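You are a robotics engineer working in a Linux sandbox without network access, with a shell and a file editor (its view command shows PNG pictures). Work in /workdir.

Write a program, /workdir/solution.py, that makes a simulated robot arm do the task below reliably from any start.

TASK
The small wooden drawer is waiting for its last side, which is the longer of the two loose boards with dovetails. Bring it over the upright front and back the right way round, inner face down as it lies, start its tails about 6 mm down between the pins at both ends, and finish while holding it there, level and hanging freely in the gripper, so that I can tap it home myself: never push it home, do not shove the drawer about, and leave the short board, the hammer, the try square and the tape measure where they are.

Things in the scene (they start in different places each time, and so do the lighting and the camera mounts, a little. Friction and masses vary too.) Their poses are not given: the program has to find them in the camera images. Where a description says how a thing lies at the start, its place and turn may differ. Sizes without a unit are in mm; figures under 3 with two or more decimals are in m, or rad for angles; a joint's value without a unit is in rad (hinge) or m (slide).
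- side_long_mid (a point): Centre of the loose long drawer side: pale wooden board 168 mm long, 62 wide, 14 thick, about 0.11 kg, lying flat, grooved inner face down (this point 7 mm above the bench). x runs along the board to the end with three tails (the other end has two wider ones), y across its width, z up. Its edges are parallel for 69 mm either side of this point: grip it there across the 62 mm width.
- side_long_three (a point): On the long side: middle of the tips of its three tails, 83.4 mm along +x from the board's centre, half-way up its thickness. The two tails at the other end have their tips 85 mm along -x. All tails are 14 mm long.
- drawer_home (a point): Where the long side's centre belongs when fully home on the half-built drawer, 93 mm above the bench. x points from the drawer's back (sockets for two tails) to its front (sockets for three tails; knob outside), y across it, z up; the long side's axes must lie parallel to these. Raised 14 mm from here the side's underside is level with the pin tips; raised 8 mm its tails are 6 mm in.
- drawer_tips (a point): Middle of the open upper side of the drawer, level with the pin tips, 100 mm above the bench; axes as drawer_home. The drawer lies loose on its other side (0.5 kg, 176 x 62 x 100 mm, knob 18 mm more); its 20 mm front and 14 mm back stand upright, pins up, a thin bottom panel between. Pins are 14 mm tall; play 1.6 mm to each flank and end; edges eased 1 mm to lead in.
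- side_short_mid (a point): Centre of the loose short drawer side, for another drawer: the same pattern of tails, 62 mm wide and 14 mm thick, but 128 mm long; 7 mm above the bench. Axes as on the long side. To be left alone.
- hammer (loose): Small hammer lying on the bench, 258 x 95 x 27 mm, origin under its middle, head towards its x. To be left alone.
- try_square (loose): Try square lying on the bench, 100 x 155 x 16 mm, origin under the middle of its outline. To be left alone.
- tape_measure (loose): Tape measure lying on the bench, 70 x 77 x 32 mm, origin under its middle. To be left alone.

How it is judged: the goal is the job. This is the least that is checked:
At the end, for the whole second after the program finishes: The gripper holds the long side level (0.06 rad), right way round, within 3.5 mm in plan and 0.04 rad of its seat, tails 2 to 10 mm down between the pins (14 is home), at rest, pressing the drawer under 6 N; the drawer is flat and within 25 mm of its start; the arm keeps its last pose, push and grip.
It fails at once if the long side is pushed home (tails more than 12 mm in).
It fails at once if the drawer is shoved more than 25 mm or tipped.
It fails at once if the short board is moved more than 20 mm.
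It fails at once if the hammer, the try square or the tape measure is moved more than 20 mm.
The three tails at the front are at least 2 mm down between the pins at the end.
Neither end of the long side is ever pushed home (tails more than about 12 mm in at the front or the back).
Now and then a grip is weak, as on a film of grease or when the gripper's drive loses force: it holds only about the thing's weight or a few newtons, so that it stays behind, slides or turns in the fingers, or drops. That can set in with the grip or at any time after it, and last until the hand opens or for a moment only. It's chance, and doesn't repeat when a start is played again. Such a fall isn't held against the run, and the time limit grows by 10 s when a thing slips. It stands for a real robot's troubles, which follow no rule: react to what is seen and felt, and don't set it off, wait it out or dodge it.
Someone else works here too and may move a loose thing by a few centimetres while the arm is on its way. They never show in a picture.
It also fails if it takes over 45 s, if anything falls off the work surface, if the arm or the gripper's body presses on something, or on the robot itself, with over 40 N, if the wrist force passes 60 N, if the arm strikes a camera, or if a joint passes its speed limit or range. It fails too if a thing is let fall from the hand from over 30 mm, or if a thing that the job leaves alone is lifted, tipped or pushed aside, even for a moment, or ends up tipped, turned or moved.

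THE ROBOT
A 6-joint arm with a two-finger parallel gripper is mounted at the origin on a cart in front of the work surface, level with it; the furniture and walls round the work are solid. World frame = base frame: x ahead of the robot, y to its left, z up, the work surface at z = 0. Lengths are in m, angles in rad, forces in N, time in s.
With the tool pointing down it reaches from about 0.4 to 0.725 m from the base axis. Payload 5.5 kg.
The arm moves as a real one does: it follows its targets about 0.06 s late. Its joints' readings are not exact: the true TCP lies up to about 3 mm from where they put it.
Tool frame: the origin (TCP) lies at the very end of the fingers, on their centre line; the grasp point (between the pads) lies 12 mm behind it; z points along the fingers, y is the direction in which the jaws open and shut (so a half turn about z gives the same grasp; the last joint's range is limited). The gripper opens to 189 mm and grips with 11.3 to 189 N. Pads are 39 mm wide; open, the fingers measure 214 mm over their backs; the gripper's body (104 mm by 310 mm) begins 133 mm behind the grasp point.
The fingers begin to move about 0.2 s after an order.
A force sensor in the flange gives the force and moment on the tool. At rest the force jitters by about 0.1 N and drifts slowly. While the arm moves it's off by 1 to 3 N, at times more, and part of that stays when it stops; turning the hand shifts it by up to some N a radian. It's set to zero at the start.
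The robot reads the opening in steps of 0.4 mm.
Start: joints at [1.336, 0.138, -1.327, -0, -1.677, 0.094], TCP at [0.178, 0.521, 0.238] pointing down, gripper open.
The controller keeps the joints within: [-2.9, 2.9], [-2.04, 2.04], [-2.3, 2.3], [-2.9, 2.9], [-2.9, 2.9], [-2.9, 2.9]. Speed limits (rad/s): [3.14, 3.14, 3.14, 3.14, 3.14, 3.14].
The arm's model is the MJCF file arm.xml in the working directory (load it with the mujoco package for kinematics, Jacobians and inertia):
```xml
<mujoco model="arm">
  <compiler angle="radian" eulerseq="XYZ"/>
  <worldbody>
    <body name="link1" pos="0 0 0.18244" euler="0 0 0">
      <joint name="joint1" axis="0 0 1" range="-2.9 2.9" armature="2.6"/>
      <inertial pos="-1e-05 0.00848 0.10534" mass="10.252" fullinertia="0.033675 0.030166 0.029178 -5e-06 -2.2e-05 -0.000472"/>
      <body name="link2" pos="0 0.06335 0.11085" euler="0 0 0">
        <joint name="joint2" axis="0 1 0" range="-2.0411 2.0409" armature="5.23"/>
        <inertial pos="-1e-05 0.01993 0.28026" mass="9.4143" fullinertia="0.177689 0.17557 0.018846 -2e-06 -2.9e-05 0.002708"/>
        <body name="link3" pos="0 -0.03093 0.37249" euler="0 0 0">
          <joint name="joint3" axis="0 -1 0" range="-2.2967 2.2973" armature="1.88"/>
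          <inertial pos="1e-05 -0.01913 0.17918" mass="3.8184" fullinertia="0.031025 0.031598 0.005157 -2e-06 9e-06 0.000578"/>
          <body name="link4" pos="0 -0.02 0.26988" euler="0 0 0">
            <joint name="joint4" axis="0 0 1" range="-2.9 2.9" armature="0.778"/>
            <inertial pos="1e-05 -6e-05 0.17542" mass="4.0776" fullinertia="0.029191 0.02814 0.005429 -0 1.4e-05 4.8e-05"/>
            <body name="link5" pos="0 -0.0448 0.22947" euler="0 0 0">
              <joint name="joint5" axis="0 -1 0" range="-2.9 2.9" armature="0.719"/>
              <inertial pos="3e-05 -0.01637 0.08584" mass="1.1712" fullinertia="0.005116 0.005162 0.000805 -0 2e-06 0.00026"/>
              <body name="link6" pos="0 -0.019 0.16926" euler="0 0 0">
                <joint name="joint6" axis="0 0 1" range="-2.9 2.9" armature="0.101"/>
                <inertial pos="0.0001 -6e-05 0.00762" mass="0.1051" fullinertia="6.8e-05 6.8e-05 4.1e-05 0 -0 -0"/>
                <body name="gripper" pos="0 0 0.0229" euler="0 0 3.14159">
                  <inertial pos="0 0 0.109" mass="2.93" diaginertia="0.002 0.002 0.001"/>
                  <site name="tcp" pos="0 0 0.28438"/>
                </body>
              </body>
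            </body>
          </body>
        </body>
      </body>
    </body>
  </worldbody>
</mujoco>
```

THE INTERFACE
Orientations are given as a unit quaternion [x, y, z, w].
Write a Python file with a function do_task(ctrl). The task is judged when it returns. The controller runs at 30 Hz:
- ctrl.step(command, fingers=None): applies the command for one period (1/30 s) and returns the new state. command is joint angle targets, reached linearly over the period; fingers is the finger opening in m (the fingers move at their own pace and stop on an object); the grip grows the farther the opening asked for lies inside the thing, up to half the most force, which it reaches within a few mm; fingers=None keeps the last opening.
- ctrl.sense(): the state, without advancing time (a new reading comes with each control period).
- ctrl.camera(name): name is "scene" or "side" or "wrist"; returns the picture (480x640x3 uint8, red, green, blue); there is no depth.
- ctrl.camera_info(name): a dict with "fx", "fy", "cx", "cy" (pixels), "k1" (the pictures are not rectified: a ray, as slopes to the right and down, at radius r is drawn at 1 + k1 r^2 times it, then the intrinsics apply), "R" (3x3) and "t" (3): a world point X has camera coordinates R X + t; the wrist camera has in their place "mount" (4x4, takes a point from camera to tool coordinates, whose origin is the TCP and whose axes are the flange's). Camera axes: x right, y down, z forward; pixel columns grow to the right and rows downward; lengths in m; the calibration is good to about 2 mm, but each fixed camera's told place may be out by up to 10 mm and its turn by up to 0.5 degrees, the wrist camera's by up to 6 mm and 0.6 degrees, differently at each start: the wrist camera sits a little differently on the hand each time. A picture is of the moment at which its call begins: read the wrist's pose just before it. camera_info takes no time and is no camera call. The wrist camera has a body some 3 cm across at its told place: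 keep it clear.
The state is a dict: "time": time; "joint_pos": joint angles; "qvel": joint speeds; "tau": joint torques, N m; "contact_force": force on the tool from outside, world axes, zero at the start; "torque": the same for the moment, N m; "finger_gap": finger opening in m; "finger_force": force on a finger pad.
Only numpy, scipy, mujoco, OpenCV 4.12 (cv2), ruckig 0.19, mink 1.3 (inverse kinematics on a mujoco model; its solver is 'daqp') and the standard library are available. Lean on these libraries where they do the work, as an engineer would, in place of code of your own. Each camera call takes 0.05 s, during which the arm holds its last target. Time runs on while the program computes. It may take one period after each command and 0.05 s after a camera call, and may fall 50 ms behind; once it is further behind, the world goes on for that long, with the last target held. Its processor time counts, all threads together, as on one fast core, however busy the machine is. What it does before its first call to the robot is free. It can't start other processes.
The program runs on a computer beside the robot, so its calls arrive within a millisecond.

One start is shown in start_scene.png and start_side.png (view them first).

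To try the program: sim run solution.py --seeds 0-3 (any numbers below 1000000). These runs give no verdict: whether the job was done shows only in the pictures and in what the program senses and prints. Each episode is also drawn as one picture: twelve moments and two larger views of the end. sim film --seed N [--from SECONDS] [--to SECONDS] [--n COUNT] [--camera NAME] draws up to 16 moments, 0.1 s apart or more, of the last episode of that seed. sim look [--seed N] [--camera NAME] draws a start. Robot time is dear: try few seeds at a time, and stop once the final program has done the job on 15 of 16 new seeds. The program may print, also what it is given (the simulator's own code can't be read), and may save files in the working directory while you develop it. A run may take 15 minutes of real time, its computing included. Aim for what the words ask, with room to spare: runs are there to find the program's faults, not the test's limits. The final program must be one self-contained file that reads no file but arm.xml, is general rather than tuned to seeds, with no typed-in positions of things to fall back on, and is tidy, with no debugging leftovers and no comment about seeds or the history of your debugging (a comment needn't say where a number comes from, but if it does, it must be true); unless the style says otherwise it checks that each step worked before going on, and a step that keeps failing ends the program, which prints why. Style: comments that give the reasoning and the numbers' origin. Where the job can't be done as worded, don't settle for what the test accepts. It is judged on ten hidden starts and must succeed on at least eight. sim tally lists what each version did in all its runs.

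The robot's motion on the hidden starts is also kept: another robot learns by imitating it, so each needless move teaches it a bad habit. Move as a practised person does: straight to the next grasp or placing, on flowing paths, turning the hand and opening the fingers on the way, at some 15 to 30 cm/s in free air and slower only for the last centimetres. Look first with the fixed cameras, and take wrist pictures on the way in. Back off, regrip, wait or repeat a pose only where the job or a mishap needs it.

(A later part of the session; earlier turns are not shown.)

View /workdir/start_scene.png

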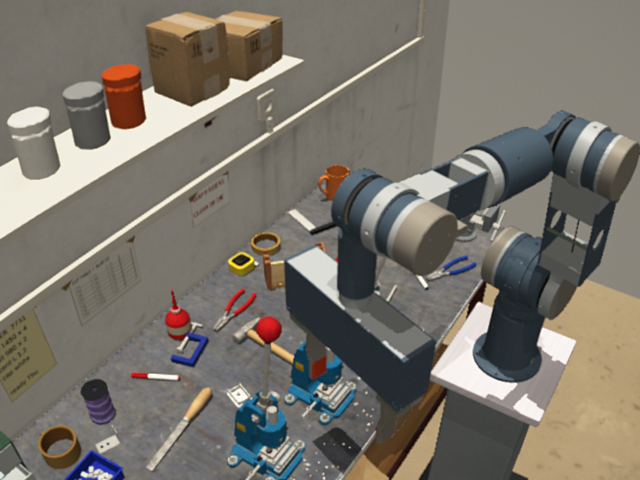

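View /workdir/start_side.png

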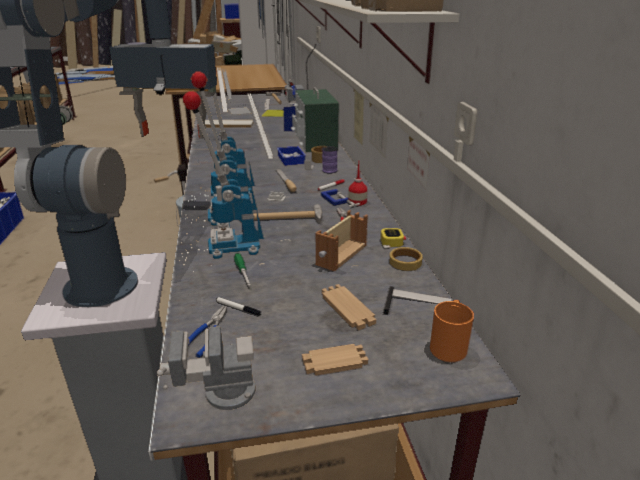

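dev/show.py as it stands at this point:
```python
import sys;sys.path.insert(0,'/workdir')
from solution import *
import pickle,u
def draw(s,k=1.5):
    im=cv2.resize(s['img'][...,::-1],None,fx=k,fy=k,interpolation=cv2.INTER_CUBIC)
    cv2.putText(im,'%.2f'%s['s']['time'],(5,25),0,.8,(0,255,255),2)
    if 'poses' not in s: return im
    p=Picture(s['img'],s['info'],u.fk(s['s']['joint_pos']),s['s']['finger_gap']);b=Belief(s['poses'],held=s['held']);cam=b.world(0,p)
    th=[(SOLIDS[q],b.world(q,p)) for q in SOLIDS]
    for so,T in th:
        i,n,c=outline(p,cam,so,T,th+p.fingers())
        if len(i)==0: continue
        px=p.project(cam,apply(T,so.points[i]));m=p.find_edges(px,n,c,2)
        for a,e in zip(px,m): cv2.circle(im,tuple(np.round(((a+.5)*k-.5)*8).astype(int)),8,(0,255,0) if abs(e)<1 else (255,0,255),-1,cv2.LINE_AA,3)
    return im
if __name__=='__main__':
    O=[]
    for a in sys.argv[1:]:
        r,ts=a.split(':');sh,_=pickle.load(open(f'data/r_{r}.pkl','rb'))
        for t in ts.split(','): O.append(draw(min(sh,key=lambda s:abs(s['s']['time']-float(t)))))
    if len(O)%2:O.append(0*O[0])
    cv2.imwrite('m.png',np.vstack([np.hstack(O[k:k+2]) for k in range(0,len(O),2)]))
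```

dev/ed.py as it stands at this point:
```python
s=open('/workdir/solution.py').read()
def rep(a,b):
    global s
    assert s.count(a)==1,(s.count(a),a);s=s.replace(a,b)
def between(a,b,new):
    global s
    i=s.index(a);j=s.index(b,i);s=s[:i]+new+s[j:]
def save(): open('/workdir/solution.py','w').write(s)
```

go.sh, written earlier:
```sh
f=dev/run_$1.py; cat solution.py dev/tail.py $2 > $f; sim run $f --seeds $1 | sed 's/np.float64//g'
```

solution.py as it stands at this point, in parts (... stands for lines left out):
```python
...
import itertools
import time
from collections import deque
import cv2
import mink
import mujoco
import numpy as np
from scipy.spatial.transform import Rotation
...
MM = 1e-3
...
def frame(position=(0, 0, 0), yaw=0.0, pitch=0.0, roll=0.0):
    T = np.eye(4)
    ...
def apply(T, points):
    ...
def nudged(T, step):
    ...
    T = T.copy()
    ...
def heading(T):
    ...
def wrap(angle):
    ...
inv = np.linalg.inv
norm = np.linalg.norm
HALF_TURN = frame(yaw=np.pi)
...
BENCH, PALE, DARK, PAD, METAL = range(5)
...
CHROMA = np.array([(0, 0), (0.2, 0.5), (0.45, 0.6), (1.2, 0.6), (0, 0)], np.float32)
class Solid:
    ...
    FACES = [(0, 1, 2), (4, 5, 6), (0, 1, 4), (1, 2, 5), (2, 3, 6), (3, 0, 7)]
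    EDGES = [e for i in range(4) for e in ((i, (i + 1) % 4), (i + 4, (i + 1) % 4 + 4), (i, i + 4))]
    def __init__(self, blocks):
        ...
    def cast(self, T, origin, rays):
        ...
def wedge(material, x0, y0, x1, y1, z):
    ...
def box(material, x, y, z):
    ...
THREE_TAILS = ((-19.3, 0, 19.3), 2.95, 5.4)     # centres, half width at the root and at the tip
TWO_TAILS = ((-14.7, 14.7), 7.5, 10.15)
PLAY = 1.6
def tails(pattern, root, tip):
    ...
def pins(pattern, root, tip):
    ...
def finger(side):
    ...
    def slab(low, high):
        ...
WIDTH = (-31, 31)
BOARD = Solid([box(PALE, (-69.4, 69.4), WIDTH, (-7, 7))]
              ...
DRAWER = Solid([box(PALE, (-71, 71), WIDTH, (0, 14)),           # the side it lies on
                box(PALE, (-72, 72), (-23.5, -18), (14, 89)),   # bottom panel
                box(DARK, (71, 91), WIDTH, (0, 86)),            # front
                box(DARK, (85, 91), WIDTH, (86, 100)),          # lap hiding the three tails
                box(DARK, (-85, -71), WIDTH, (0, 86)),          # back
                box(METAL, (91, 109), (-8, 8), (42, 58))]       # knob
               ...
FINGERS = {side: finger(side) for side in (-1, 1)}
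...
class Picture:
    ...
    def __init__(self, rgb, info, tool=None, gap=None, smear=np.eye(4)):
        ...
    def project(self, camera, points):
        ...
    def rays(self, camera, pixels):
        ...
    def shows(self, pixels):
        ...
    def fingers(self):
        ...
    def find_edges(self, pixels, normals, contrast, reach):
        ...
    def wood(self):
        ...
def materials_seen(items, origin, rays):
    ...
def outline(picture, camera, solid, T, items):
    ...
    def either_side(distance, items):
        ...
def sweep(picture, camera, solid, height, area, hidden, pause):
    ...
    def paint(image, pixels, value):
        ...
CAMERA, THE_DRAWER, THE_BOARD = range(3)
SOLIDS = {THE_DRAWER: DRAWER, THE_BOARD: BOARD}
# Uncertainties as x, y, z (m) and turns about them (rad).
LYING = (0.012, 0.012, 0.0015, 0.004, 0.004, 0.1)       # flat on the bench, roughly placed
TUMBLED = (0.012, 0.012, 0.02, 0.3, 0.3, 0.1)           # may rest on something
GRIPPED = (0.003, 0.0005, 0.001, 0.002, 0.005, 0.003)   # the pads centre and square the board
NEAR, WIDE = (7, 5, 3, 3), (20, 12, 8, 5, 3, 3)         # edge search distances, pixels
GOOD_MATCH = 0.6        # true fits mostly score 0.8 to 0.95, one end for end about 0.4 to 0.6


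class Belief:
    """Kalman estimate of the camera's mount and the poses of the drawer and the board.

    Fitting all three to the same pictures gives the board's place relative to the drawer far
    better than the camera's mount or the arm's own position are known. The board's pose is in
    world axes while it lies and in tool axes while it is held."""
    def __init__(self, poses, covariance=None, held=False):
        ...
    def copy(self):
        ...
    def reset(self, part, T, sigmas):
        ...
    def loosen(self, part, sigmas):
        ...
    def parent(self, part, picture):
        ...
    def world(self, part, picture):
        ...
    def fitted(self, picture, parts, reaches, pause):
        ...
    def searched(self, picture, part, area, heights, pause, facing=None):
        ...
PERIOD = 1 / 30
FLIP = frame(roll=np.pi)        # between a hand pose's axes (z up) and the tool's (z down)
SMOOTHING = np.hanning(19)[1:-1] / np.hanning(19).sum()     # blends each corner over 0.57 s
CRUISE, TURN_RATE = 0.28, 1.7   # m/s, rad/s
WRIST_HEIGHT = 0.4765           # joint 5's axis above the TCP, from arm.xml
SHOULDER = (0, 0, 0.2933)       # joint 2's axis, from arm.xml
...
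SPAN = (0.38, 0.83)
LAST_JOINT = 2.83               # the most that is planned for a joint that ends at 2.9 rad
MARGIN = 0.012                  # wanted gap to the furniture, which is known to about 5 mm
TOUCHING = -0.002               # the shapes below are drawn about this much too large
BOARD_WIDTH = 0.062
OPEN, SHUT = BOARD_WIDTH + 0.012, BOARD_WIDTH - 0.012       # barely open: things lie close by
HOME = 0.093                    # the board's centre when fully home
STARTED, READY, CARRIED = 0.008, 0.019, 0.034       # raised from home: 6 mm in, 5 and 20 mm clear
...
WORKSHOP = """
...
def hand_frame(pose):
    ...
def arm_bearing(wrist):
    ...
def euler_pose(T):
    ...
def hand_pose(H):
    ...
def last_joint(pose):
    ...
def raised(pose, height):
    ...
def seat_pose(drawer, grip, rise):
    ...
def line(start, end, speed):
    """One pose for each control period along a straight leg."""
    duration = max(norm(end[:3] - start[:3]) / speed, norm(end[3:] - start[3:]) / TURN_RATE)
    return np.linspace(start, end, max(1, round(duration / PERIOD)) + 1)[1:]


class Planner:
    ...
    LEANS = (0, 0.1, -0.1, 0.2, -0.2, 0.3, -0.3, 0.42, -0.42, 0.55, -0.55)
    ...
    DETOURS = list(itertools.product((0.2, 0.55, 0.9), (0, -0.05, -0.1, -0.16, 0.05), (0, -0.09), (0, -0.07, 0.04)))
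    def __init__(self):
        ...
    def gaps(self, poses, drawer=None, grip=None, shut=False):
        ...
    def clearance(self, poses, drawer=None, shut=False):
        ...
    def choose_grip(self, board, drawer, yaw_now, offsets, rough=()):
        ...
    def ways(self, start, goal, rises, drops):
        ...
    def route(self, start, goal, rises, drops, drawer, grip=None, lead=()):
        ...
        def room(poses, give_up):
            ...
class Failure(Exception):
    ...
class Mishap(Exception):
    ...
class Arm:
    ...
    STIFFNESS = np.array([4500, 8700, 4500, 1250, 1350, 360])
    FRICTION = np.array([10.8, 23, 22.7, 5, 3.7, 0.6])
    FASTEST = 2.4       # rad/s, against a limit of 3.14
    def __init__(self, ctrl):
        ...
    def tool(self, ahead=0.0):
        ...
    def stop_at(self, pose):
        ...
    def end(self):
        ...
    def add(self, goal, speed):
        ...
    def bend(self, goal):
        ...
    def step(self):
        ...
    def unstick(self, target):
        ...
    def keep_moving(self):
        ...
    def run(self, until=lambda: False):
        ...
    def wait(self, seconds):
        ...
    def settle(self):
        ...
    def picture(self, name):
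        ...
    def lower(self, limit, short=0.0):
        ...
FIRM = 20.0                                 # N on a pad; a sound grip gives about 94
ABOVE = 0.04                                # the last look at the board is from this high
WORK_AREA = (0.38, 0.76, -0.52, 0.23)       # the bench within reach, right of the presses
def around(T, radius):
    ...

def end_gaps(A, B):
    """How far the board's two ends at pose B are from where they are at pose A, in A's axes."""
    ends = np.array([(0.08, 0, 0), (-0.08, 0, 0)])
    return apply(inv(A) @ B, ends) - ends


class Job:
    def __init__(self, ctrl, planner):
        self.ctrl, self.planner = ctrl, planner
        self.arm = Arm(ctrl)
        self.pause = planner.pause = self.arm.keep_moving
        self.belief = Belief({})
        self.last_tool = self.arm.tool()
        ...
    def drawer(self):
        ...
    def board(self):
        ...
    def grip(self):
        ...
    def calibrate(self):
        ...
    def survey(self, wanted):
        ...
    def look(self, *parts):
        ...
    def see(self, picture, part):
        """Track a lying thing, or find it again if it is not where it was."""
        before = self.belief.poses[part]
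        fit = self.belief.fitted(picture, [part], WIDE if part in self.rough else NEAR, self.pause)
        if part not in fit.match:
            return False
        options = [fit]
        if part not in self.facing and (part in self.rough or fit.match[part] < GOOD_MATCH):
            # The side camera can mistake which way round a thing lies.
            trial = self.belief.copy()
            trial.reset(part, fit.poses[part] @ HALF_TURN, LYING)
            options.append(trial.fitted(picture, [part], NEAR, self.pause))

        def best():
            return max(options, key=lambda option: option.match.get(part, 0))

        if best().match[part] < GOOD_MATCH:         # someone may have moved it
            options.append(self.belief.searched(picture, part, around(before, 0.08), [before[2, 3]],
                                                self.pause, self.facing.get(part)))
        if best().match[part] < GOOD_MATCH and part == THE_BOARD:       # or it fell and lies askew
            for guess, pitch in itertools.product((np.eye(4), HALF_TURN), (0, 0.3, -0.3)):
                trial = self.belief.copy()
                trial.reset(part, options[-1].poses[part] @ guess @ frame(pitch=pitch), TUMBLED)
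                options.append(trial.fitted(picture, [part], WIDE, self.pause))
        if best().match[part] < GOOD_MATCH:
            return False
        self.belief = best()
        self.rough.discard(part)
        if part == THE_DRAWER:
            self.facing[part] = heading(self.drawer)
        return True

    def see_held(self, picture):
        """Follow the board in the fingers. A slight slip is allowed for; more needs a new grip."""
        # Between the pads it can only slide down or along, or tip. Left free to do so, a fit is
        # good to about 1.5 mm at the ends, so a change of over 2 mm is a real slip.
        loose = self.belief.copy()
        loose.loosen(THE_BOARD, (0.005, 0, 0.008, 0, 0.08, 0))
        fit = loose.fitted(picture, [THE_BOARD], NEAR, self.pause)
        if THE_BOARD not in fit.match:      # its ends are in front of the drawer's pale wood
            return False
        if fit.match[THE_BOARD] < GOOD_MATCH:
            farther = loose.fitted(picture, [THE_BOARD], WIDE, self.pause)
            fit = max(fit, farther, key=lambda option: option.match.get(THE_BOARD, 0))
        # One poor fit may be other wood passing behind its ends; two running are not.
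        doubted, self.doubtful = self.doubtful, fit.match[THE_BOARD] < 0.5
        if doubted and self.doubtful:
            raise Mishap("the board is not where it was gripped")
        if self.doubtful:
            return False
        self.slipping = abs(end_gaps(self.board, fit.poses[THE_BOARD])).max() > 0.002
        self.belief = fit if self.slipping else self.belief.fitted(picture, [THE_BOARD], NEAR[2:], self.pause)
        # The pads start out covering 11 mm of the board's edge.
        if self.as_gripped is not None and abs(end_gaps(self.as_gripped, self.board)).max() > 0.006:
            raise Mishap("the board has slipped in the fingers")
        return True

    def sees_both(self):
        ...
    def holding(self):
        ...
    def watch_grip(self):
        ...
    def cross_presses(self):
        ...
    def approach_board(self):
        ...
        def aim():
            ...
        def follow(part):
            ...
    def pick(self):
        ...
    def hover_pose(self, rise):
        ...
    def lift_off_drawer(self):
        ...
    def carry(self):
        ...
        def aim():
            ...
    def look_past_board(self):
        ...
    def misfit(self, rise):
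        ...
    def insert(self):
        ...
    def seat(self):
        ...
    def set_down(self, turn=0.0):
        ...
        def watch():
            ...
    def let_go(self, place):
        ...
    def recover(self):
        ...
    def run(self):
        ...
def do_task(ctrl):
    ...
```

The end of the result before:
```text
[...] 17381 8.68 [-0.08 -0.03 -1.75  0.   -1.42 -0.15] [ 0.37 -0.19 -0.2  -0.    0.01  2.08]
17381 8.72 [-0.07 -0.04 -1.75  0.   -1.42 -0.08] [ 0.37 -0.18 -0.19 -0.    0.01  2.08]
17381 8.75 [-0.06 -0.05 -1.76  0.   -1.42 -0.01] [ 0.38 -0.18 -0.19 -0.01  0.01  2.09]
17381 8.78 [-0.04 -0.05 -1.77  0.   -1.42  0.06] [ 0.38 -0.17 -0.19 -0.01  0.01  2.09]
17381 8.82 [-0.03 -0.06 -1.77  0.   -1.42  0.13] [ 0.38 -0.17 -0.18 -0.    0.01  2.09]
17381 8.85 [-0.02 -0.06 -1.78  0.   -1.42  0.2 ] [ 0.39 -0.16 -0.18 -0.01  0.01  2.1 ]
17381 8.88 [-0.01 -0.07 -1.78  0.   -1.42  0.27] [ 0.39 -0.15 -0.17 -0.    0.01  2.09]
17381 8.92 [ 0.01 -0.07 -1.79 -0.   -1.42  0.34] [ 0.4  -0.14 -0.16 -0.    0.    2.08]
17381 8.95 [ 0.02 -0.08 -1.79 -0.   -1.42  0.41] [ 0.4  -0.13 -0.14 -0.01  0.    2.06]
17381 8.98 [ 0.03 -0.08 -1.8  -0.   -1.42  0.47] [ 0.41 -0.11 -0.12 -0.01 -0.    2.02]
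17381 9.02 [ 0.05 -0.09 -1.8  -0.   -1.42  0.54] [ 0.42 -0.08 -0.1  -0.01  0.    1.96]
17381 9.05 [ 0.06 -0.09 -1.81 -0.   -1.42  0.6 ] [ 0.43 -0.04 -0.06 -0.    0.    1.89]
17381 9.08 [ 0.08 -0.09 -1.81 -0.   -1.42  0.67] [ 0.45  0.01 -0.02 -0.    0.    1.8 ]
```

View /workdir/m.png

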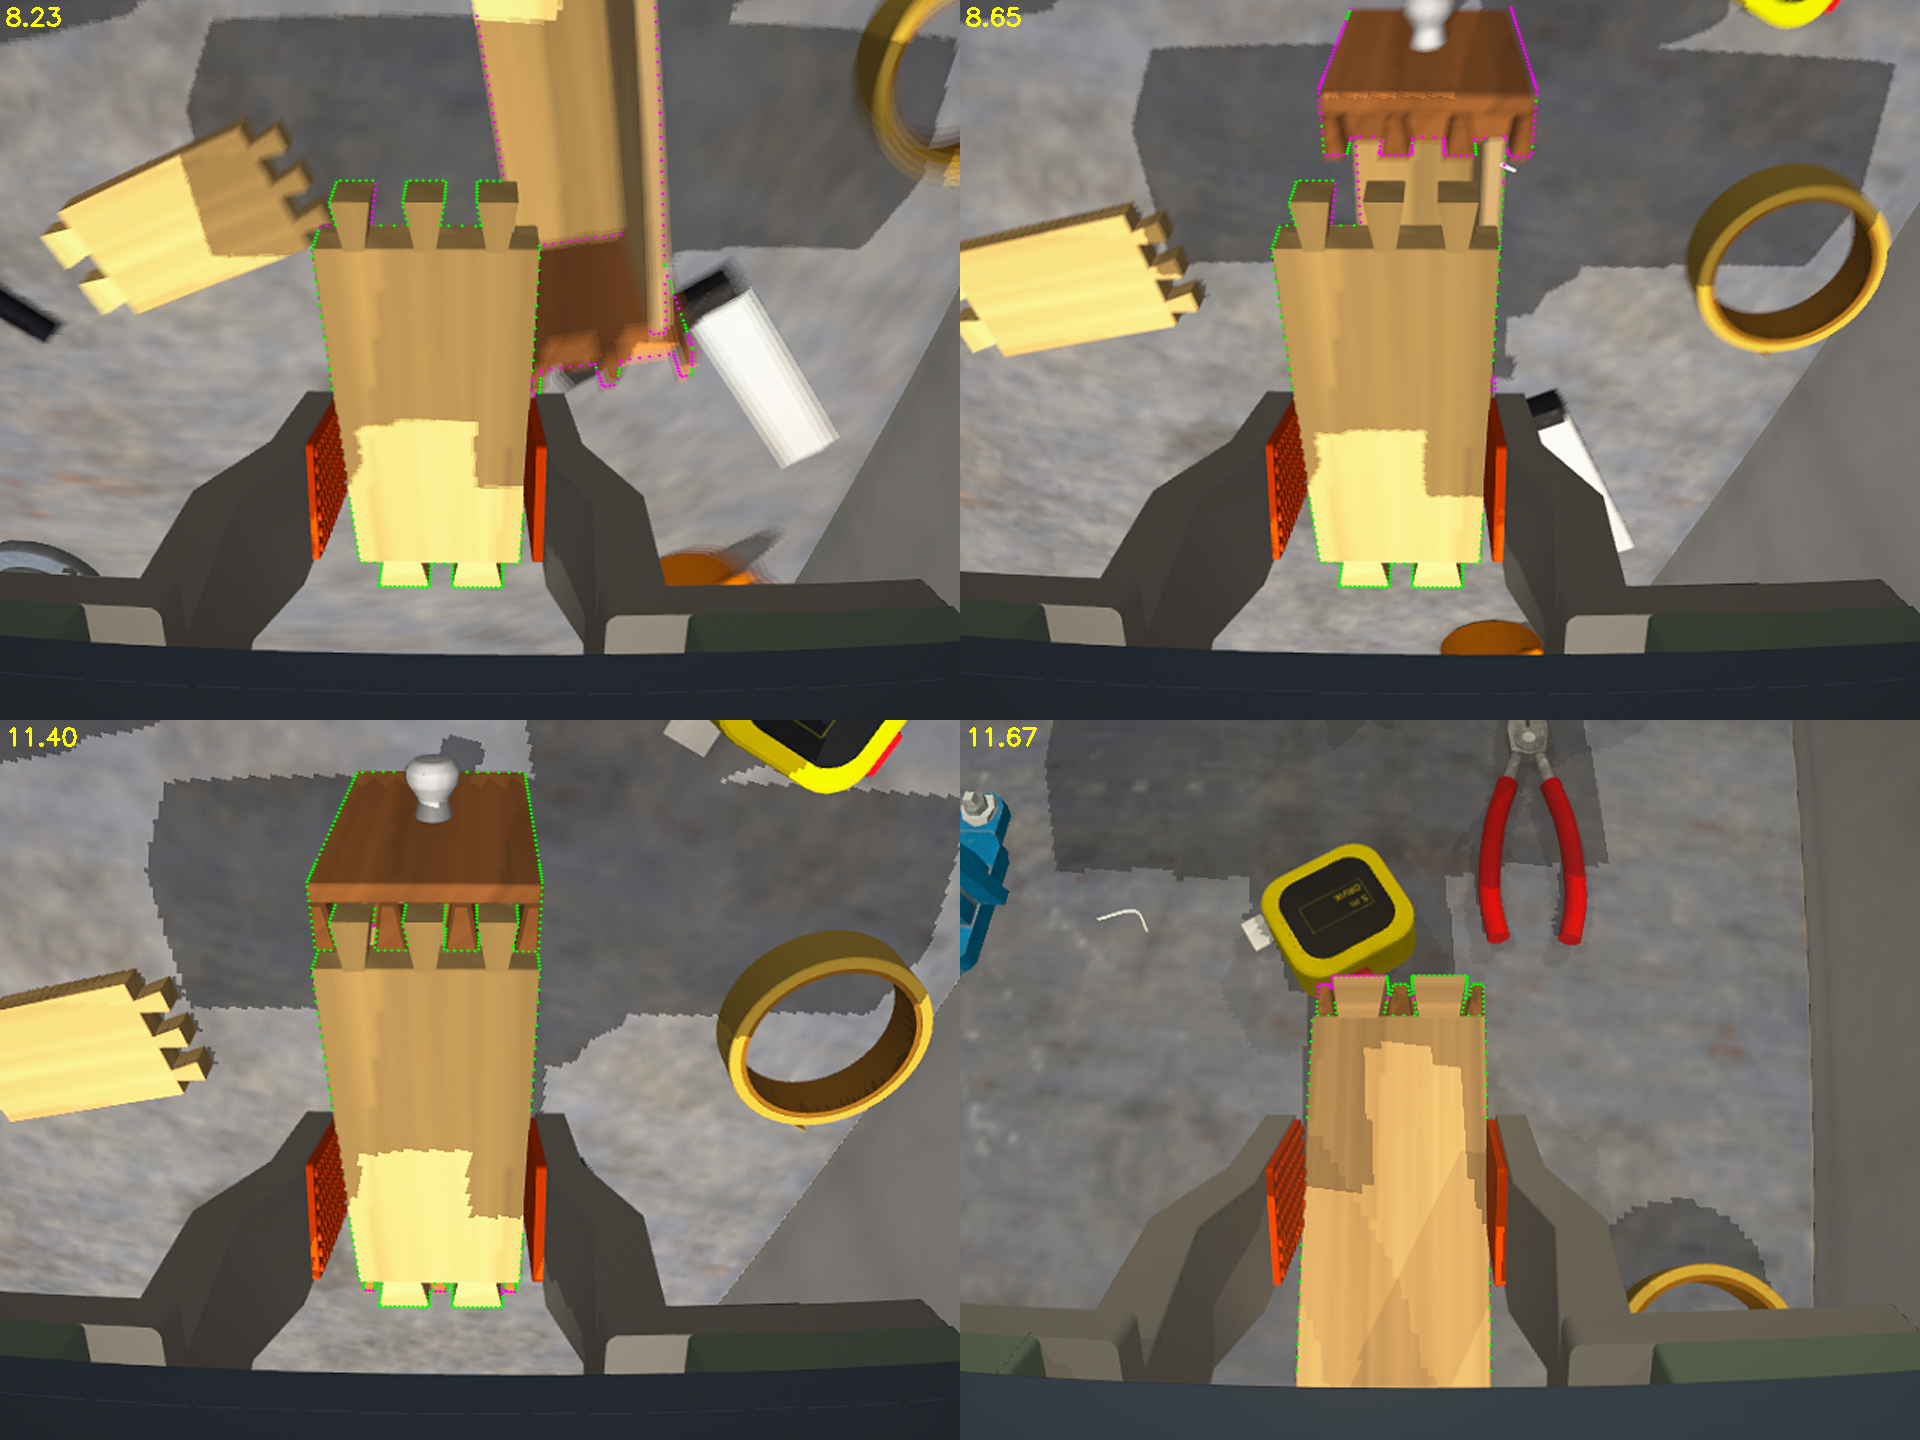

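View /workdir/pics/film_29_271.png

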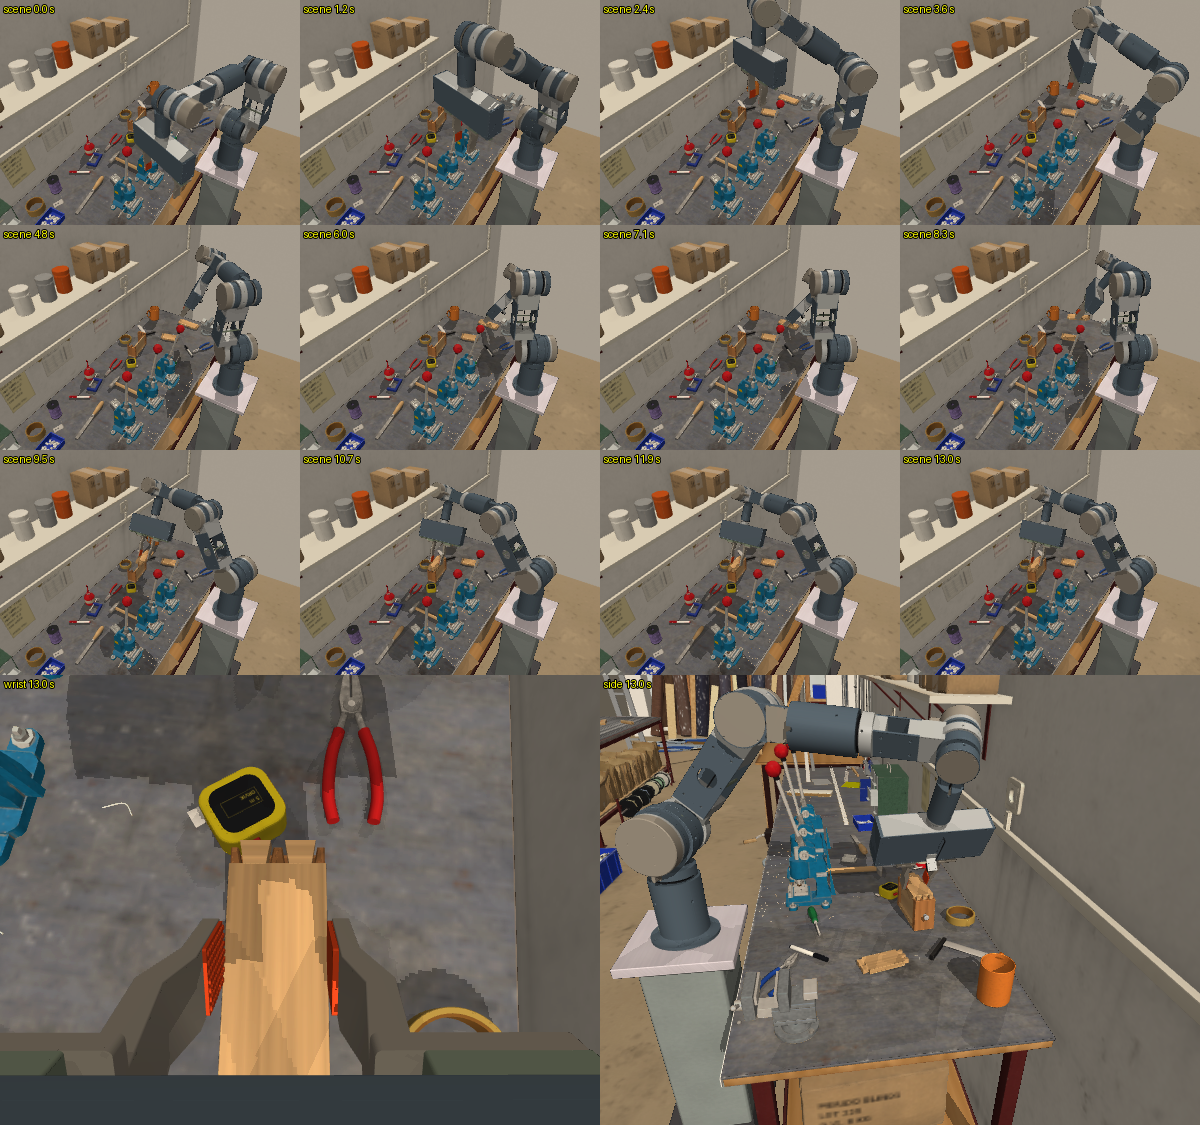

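```bash
cd /workdir; python dev/show.py 95871:9.47,11.37 17381:10.08,12.27
```

View /workdir/m.png

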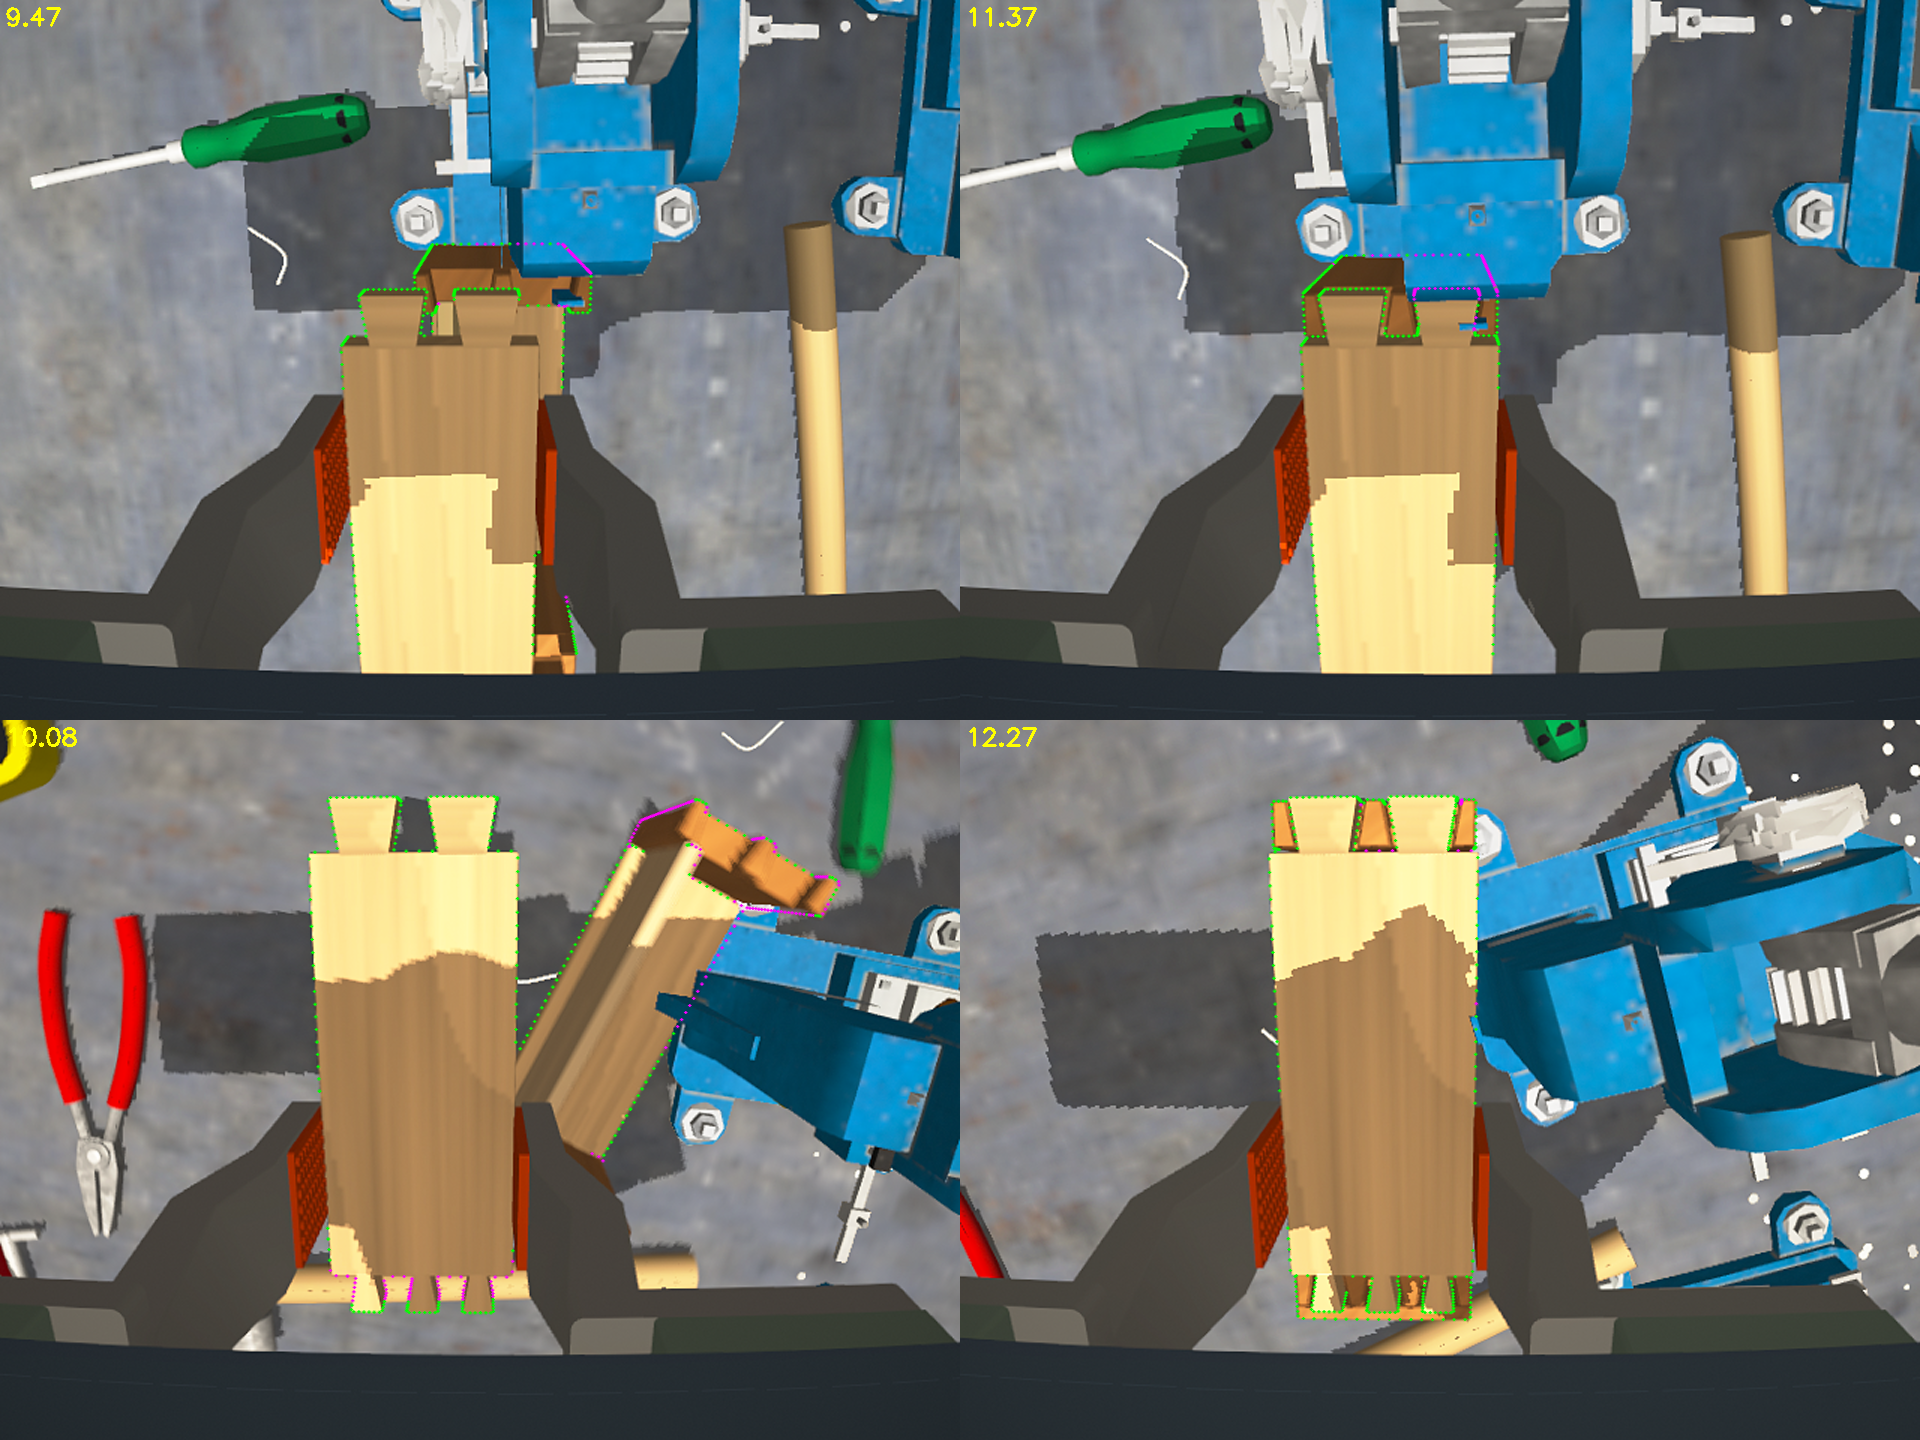

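```bash
cd /workdir/dev; python - <<'E'
from ed import *
rep('''one end for end about 0.4 to 0.6
''','''one end for end about 0.4 to 0.6
HALF_HIDDEN = 0.35      # enough for a fit that finds a thing just where it was last confirmed
''')
rep('''        if best().match[part] < GOOD_MATCH:
            return False
        self.belief = best()
''','''        if best().match[part] >= GOOD_MATCH:
            self.belief = best()
        elif part not in self.rough and stayed(before, fit, part):
            self.belief = fit
        else:
            return False
''')
between('''        if fit.match[THE_BOARD] < GOOD_MATCH:
            farther''','''        if doubted and''','''        unmoved = stayed(self.board, fit, THE_BOARD)
        if fit.match[THE_BOARD] < GOOD_MATCH:
            farther = loose.fitted(picture, [THE_BOARD], WIDE, self.pause)
            fit = farther if farther.match.get(THE_BOARD, 0) >= GOOD_MATCH else fit
        # One poor fit may be other wood passing behind its ends; two running are not.
        doubted, self.doubtful = self.doubtful, fit.match[THE_BOARD] < GOOD_MATCH and not unmoved
''')
rep('''class Job:''','''def stayed(before, fit, part):
    return fit.match[part] >= HALF_HIDDEN and abs(end_gaps(before, fit.poses[part])).max() <= 0.002


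class Job:''')
rep('''    duration = max(norm(end[:3] - start[:3]) / speed, norm(end[3:] - start[3:]) / TURN_RATE)
''','''    turn_rate = TURN_RATE / (1 + abs(start[4]))     # turning a leaning hand works the joints harder
    duration = max(norm(end[:3] - start[:3]) / speed, norm(end[3:] - start[3:]) / turn_rate)
''')
save()
E
cd ..; sed -n '/    def see(self/,/    def sees_both/p' solution.py
```

```text
    def see(self, picture, part):
        """Track a lying thing, or find it again if it is not where it was."""
        before = self.belief.poses[part]
        fit = self.belief.fitted(picture, [part], WIDE if part in self.rough else NEAR, self.pause)
        if part not in fit.match:
            return False
        options = [fit]
        if part not in self.facing and (part in self.rough or fit.match[part] < GOOD_MATCH):
            # The side camera can mistake which way round a thing lies.
            trial = self.belief.copy()
            trial.reset(part, fit.poses[part] @ HALF_TURN, LYING)
            options.append(trial.fitted(picture, [part], NEAR, self.pause))

        def best():
            return max(options, key=lambda option: option.match.get(part, 0))

        if best().match[part] < GOOD_MATCH:         # someone may have moved it
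            options.append(self.belief.searched(picture, part, around(before, 0.08), [before[2, 3]],
                                                self.pause, self.facing.get(part)))
        if best().match[part] < GOOD_MATCH and part == THE_BOARD:       # or it fell and lies askew
            for guess, pitch in itertools.product((np.eye(4), HALF_TURN), (0, 0.3, -0.3)):
                trial = self.belief.copy()
                trial.reset(part, options[-1].poses[part] @ guess @ frame(pitch=pitch), TUMBLED)
                options.append(trial.fitted(picture, [part], WIDE, self.pause))
        if best().match[part] >= GOOD_MATCH:
            self.belief = best()
        elif part not in self.rough and stayed(before, fit, part):
            self.belief = fit
        else:
            return False
        self.rough.discard(part)
        if part == THE_DRAWER:
            self.facing[part] = heading(self.drawer)
        return True

    def see_held(self, picture):
        """Follow the board in the fingers. A slight slip is allowed for; more needs a new grip."""
        # Between the pads it can only slide down or along, or tip. Left free to do so, a fit is
        # good to about 1.5 mm at the ends, so a change of over 2 mm is a real slip.
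        loose = self.belief.copy()
        loose.loosen(THE_BOARD, (0.005, 0, 0.008, 0, 0.08, 0))
        fit = loose.fitted(picture, [THE_BOARD], NEAR, self.pause)
        if THE_BOARD not in fit.match:      # its ends are in front of the drawer's pale wood
            return False
        unmoved = stayed(self.board, fit, THE_BOARD)
        if fit.match[THE_BOARD] < GOOD_MATCH:
            farther = loose.fitted(picture, [THE_BOARD], WIDE, self.pause)
            fit = farther if farther.match.get(THE_BOARD, 0) >= GOOD_MATCH else fit
        # One poor fit may be other wood passing behind its ends; two running are not.
        doubted, self.doubtful = self.doubtful, fit.match[THE_BOARD] < GOOD_MATCH and not unmoved
        if doubted and self.doubtful:
            raise Mishap("the board is not where it was gripped")
        if self.doubtful:
            return False
        self.slipping = abs(end_gaps(self.board, fit.poses[THE_BOARD])).max() > 0.002
        self.belief = fit if self.slipping else self.belief.fitted(picture, [THE_BOARD], NEAR[2:], self.pause)
        # The pads start out covering 11 mm of the board's edge.
        if self.as_gripped is not None and abs(end_gaps(self.as_gripped, self.board)).max() > 0.006:
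            raise Mishap("the board has slipped in the fingers")
        return True

    def sees_both(self):
```

```bash
cd /workdir; cat > dev/h3.py <<'E'
_carry=Job.carry;_n=[0]
def _c(j):
    if not _n[0]:
        j.belief.poses[1]=nudged(j.drawer,np.array([-.02,.022,0,0,0,.12]));print('SHIFTED BELIEF')
    _n[0]+=1;return _carry(j)
Job.carry=_c
E
cat > dev/h4.py <<'E'
_pick=Job.pick;_n=[0]
def _p(j):
    r=_pick(j);_n[0]+=1;return r and _n[0]>1
Job.pick=_p
E
sh go.sh 201 dev/h3.py > o1.txt 2>&1 & sh go.sh 202 dev/h4.py > o2.txt 2>&1 & sh go.sh 213 dev/h1.py > o3.txt 2>&1 & wait; cat o1.txt o2.txt o3.txt
```

```text
seed 201: ran (12.57 s)
  peaks (forces smoothed over 0.04 s; joint_speed as a share of its limit): {'wrist_N': 8.41, 'joint_speed': 0.52}
  printed:
     3.80 (1,)->[1] m=[0.96] tcp[435.8 -72.4 285. ] D[ 519.2 -127.3    0.3 1794.1   -1.4   -0.9] Fz 0.7 ff 0
     4.58 (2,)->[2] m=[0.96] tcp[ 474.2 -246.2  180.9] B[ 493.5 -375.7    8.  2848.4   -0.4    0.2] Fz 0.7 ff 0
     5.30 (2,)->[2] m=[0.96] tcp[ 498.9 -370.9   86.6] B[ 493.7 -375.6    7.7 2847.4   -2.     0.1] Fz -0.6 ff 0
     6.58 (2,)->[2] m=[0.93] tcp[ 493.8 -375.5    3.8] G[   0.1    0.1   -3.6 3141.    -1.    -0.2] Fz 4.2 ff 94
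    SHIFTED BELIEF
     7.13 (2,)->[2] m=[0.95] tcp[ 492.5 -374.6   43.6] G[   0.1    0.1   -3.5 3140.9   -1.4   -0.3] Fz -3.1 ff 39
     8.18 (2, 1)->[2] m=[0.9] tcp[ 500.4 -199.6  127.9] D[ 499.7 -105.4    0.4 1913.7   -1.3   -2.1] G[   0.2    0.    -3.4 3140.9   -1.5   -0.4] mis[-90.2  44.6  29.7 -87.7  16.7  30.5] Fz -0.1 ff 39
     8.67 (2, 1)->[2, 1] m=[0.96] tcp[ 499.5 -116.   124.8] D[ 519.4 -127.9    0.  1790.5   -0.3   -0.3] G[   0.2    0.1   -3.6 3140.8   -1.2   -0.5] mis[15.2 26.5 27.4 16.4  6.9 27.3] Fz -0.8 ff 39
     9.32 (2, 1)->[2, 1] m=[0.97] tcp[ 507.2 -115.3  123.1] D[ 519.2 -127.9   -0.1 1792.3   -0.5   -0. ] G[   0.1    0.    -3.6 3140.9   -1.7   -0.6] mis[14.8 13.4 25.9 15.   4.3 25.8] Fz -1.7 ff 39
     9.87 (2, 1)->[2, 1] m=[0.96] tcp[ 520.  -128.1  117.2] D[ 519.3 -127.8   -0.3 1792.1   -1.3   -0.1] G[   0.     0.    -3.6 3140.9   -1.7   -0.7] mis[-0.3 -0.7 20.  -0.3 -0.7 20.2] Fz -0.6 ff 39
    11.22 (2, 1)->[2, 1] m=[0.94] tcp[ 519.3 -128.2   97.2] D[ 519.4 -127.8   -0.6 1792.    -1.4   -0.1] G[  -0.     0.    -3.6 3140.8   -2.    -0.8] mis[-0.2  0.3  0.3 -0.2  0.2  0.4] Fz -1.0 ff 39
    Holding the side with its tails 5.7 mm in at the front and 5.6 mm at the back.
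    data/r_12972.pkl end 11.2 stalls [] pics 12
seed 201 drawn, picture: /workdir/pics/film_31_201.png
1 run
seed 202: ran (16.5 s)
  peaks (forces smoothed over 0.04 s; joint_speed as a share of its limit): {'wrist_N': 8.58, 'joint_speed': 0.47}
  printed:
     3.57 (1,)->[1] m=[0.96] tcp[479.9   5.8 320.6] D[  555.    -58.4     0.9 -2864.     -0.3     0.4] Fz -1.4 ff 0
     4.62 (2,)->[2] m=[0.98] tcp[ 580.2 -218.6  180.7] B[ 626.5 -347.2    8.2 1459.    -0.2   -0.2] Fz 4.6 ff 0
     5.33 (2,)->[2] m=[0.94] tcp[ 630.4 -338.8   87.3] B[ 626.7 -347.6    8.2 1460.9   -0.8   -0.7] Fz 3.0 ff 0
     6.62 (2,)->[2] m=[0.93] tcp[ 626.8 -347.4    4.3] G[   0.1    0.    -3.4 3140.6   -0.9   -0.1] Fz 2.5 ff 94
    the last joint can't turn far enough with either grip: turning the board first
     8.77 (2,)->[2] m=[0.93] tcp[ 626.8 -347.2    4.8] B[ 626.7 -347.3    7.9 1311.3   -1.7   -1. ] Fz -0.7 ff 0
     9.55 (2,)->[2] m=[0.97] tcp[ 627.1 -347.6   63.9] B[ 626.4 -347.2    7.9 1311.1   -2.1   -1.5] Fz 3.3 ff 0
    10.83 (2,)->[2] m=[0.93] tcp[ 626.4 -347.2    4. ] G[   0.1    0.    -3.7 3140.7   -0.6   -0.1] Fz 0.9 ff 94
    11.38 (2,)->[2] m=[0.93] tcp[ 625.3 -346.7   44.3] G[   0.1    0.    -3.6 3140.6   -1.2   -0.2] Fz -3.3 ff 95
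    12.80 (2, 1)->[2, 1] m=[0.96] tcp[ 565.1 -155.6  128.4] D[  555.6   -58.3     0.6 -2865.      2.1     0.4] G[   0.1    0.1   -3.7 3140.6   -1.9   -0.3] mis[ 11.3  66.4  30.2  22.9 126.1  30.7] Fz -1.3 ff 94
    13.25 (2, 1)->[2, 1] m=[0.96] tcp[558.3 -81.1 126.1] D[  555.7   -58.3     0.5 -2864.4     1.5     0.4] G[   0.2    0.1   -3.7 3140.6   -2.4   -0.3] mis[ 3.4 22.2 28.1  3.4 23.  28.4] Fz -1.3 ff 94
    13.80 (2, 1)->[2, 1] m=[0.96] tcp[555.6 -58.5 117.6] D[  555.6   -58.4     0.3 -2864.2     1.7     0.8] G[   0.2    0.1   -3.7 3140.6   -2.3   -0.4] mis[-0.3  0.1 19.9 -0.3  0.1 20. ] Fz -1.1 ff 95
    15.15 (2, 1)->[2, 1] m=[0.95] tcp[555.3 -58.3  97.6] D[  555.6   -58.4     0.1 -2864.1     1.6     1.1] G[   0.1    0.1   -3.7 3140.5   -2.4   -0.5] mis[-0.  -0.1  0.1 -0.  -0.1  0.2] Fz -1.3 ff 95
    Holding the side with its tails 5.9 mm in at the front and 5.8 mm at the back.
    data/r_47923.pkl end 15.2 stalls [] pics 14
seed 202 drawn, picture: /workdir/pics/film_30_202.png
1 run
seed 213: ran (15.73 s)
  peaks (forces smoothed over 0.04 s; joint_speed as a share of its limit): {'wrist_N': 8.32, 'joint_speed': 0.44}
  printed:
     2.97 (1,)->[1] m=[0.96] tcp[408.7 151.2 374.9] D[ 593.9  124.9   -0.9 1197.5   -0.7    1. ] Fz 0.2 ff 0
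     4.08 (2,)->[2] m=[0.96] tcp[497.8 -64.7 191. ] B[  543.6  -148.6     7.1 -1070.7    -2.4    -2. ] Fz -2.0 ff 0
     4.77 (2,)->[2] m=[0.94] tcp[ 541.1 -151.3   86.2] B[  543.6  -149.      7.8 -1071.1    -2.9    -0.1] Fz -1.3 ff 0
     6.05 (2,)->[2] m=[0.93] tcp[ 543.6 -149.     3.9] G[ 0.   0.1 -3.8 -0.   1.5 -0.2] Fz 3.3 ff 94
     6.60 (2,)->[2] m=[0.93] tcp[ 541.9 -149.    43. ] G[-0.   0.1 -3.8 -0.1  2.2 -0.4] Fz -2.3 ff 95
    DROP 6.95
    7.2 s: the board has left the fingers
     8.40 (2,)->[2] m=[0.95] tcp[560.  -59.7 122.2] B[ 544.6 -113.8    7.7 -578.1    1.8   -0.7] Fz 0.1 ff 0
     8.95 (2,)->[2] m=[0.95] tcp[555.6 -85.2  87.6] B[ 544.6 -113.7    7.7 -577.9    1.7   -1. ] Fz 2.0 ff 0
    10.23 (2,)->[2] m=[0.91] tcp[ 544.6 -114.     3.9] G[ 0.3  0.  -3.7 -0.5  2.9 -0.2] Fz 3.5 ff 95
    10.78 (2,)->[2] m=[0.91] tcp[ 542.7 -113.6   42.5] G[ 0.2  0.  -3.7 -0.5  4.7 -0.4] Fz -3.8 ff 95
    12.03 (2, 1)->[2, 1] m=[0.93] tcp[575.8  36.  122.4] D[ 593.9  124.6   -0.9 1199.8   -0.7    0.7] G[ 0.2  0.  -3.7 -0.5  4.2 -0.5] mis[-94.4 -43.6  26.3 -84.   13.2  25.9] Fz -1.4 ff 94
    12.48 (2, 1)->[2, 1] m=[0.98] tcp[589.4 102.7 122.5] D[ 593.8  124.    -0.7 1197.5   -1.8    0.7] G[ 0.2  0.  -3.6 -0.5  3.8 -0.6] mis[-21.3  -3.8  25.8 -21.3  -3.4  25.8] Fz -1.0 ff 94
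    13.03 (2, 1)->[2, 1] m=[0.94] tcp[594.3 124.6 116.4] D[ 593.6  123.6   -1.  1197.5   -1.1    1. ] G[ 0.2  0.  -3.6 -0.7  4.  -0.7] mis[ 1.1 -0.1 20.1  1.1 -0.3 19.9] Fz -0.2 ff 94
    14.38 (2, 1)->[2, 1] m=[0.92] tcp[593.8 123.4  96.4] D[ 593.7  123.6   -1.2 1199.4   -1.1    1.9] G[ 0.2  0.  -3.6 -0.8  4.7 -0.8] mis[-0.3 -0.2  0.2 -0.3  0.1  0.1] Fz -0.5 ff 94
    Holding the side with its tails 5.8 mm in at the front and 5.9 mm at the back.
    data/r_36233.pkl end 14.4 stalls [] pics 16
seed 213 drawn, picture: /workdir/pics/film_32_213.png
1 run
```

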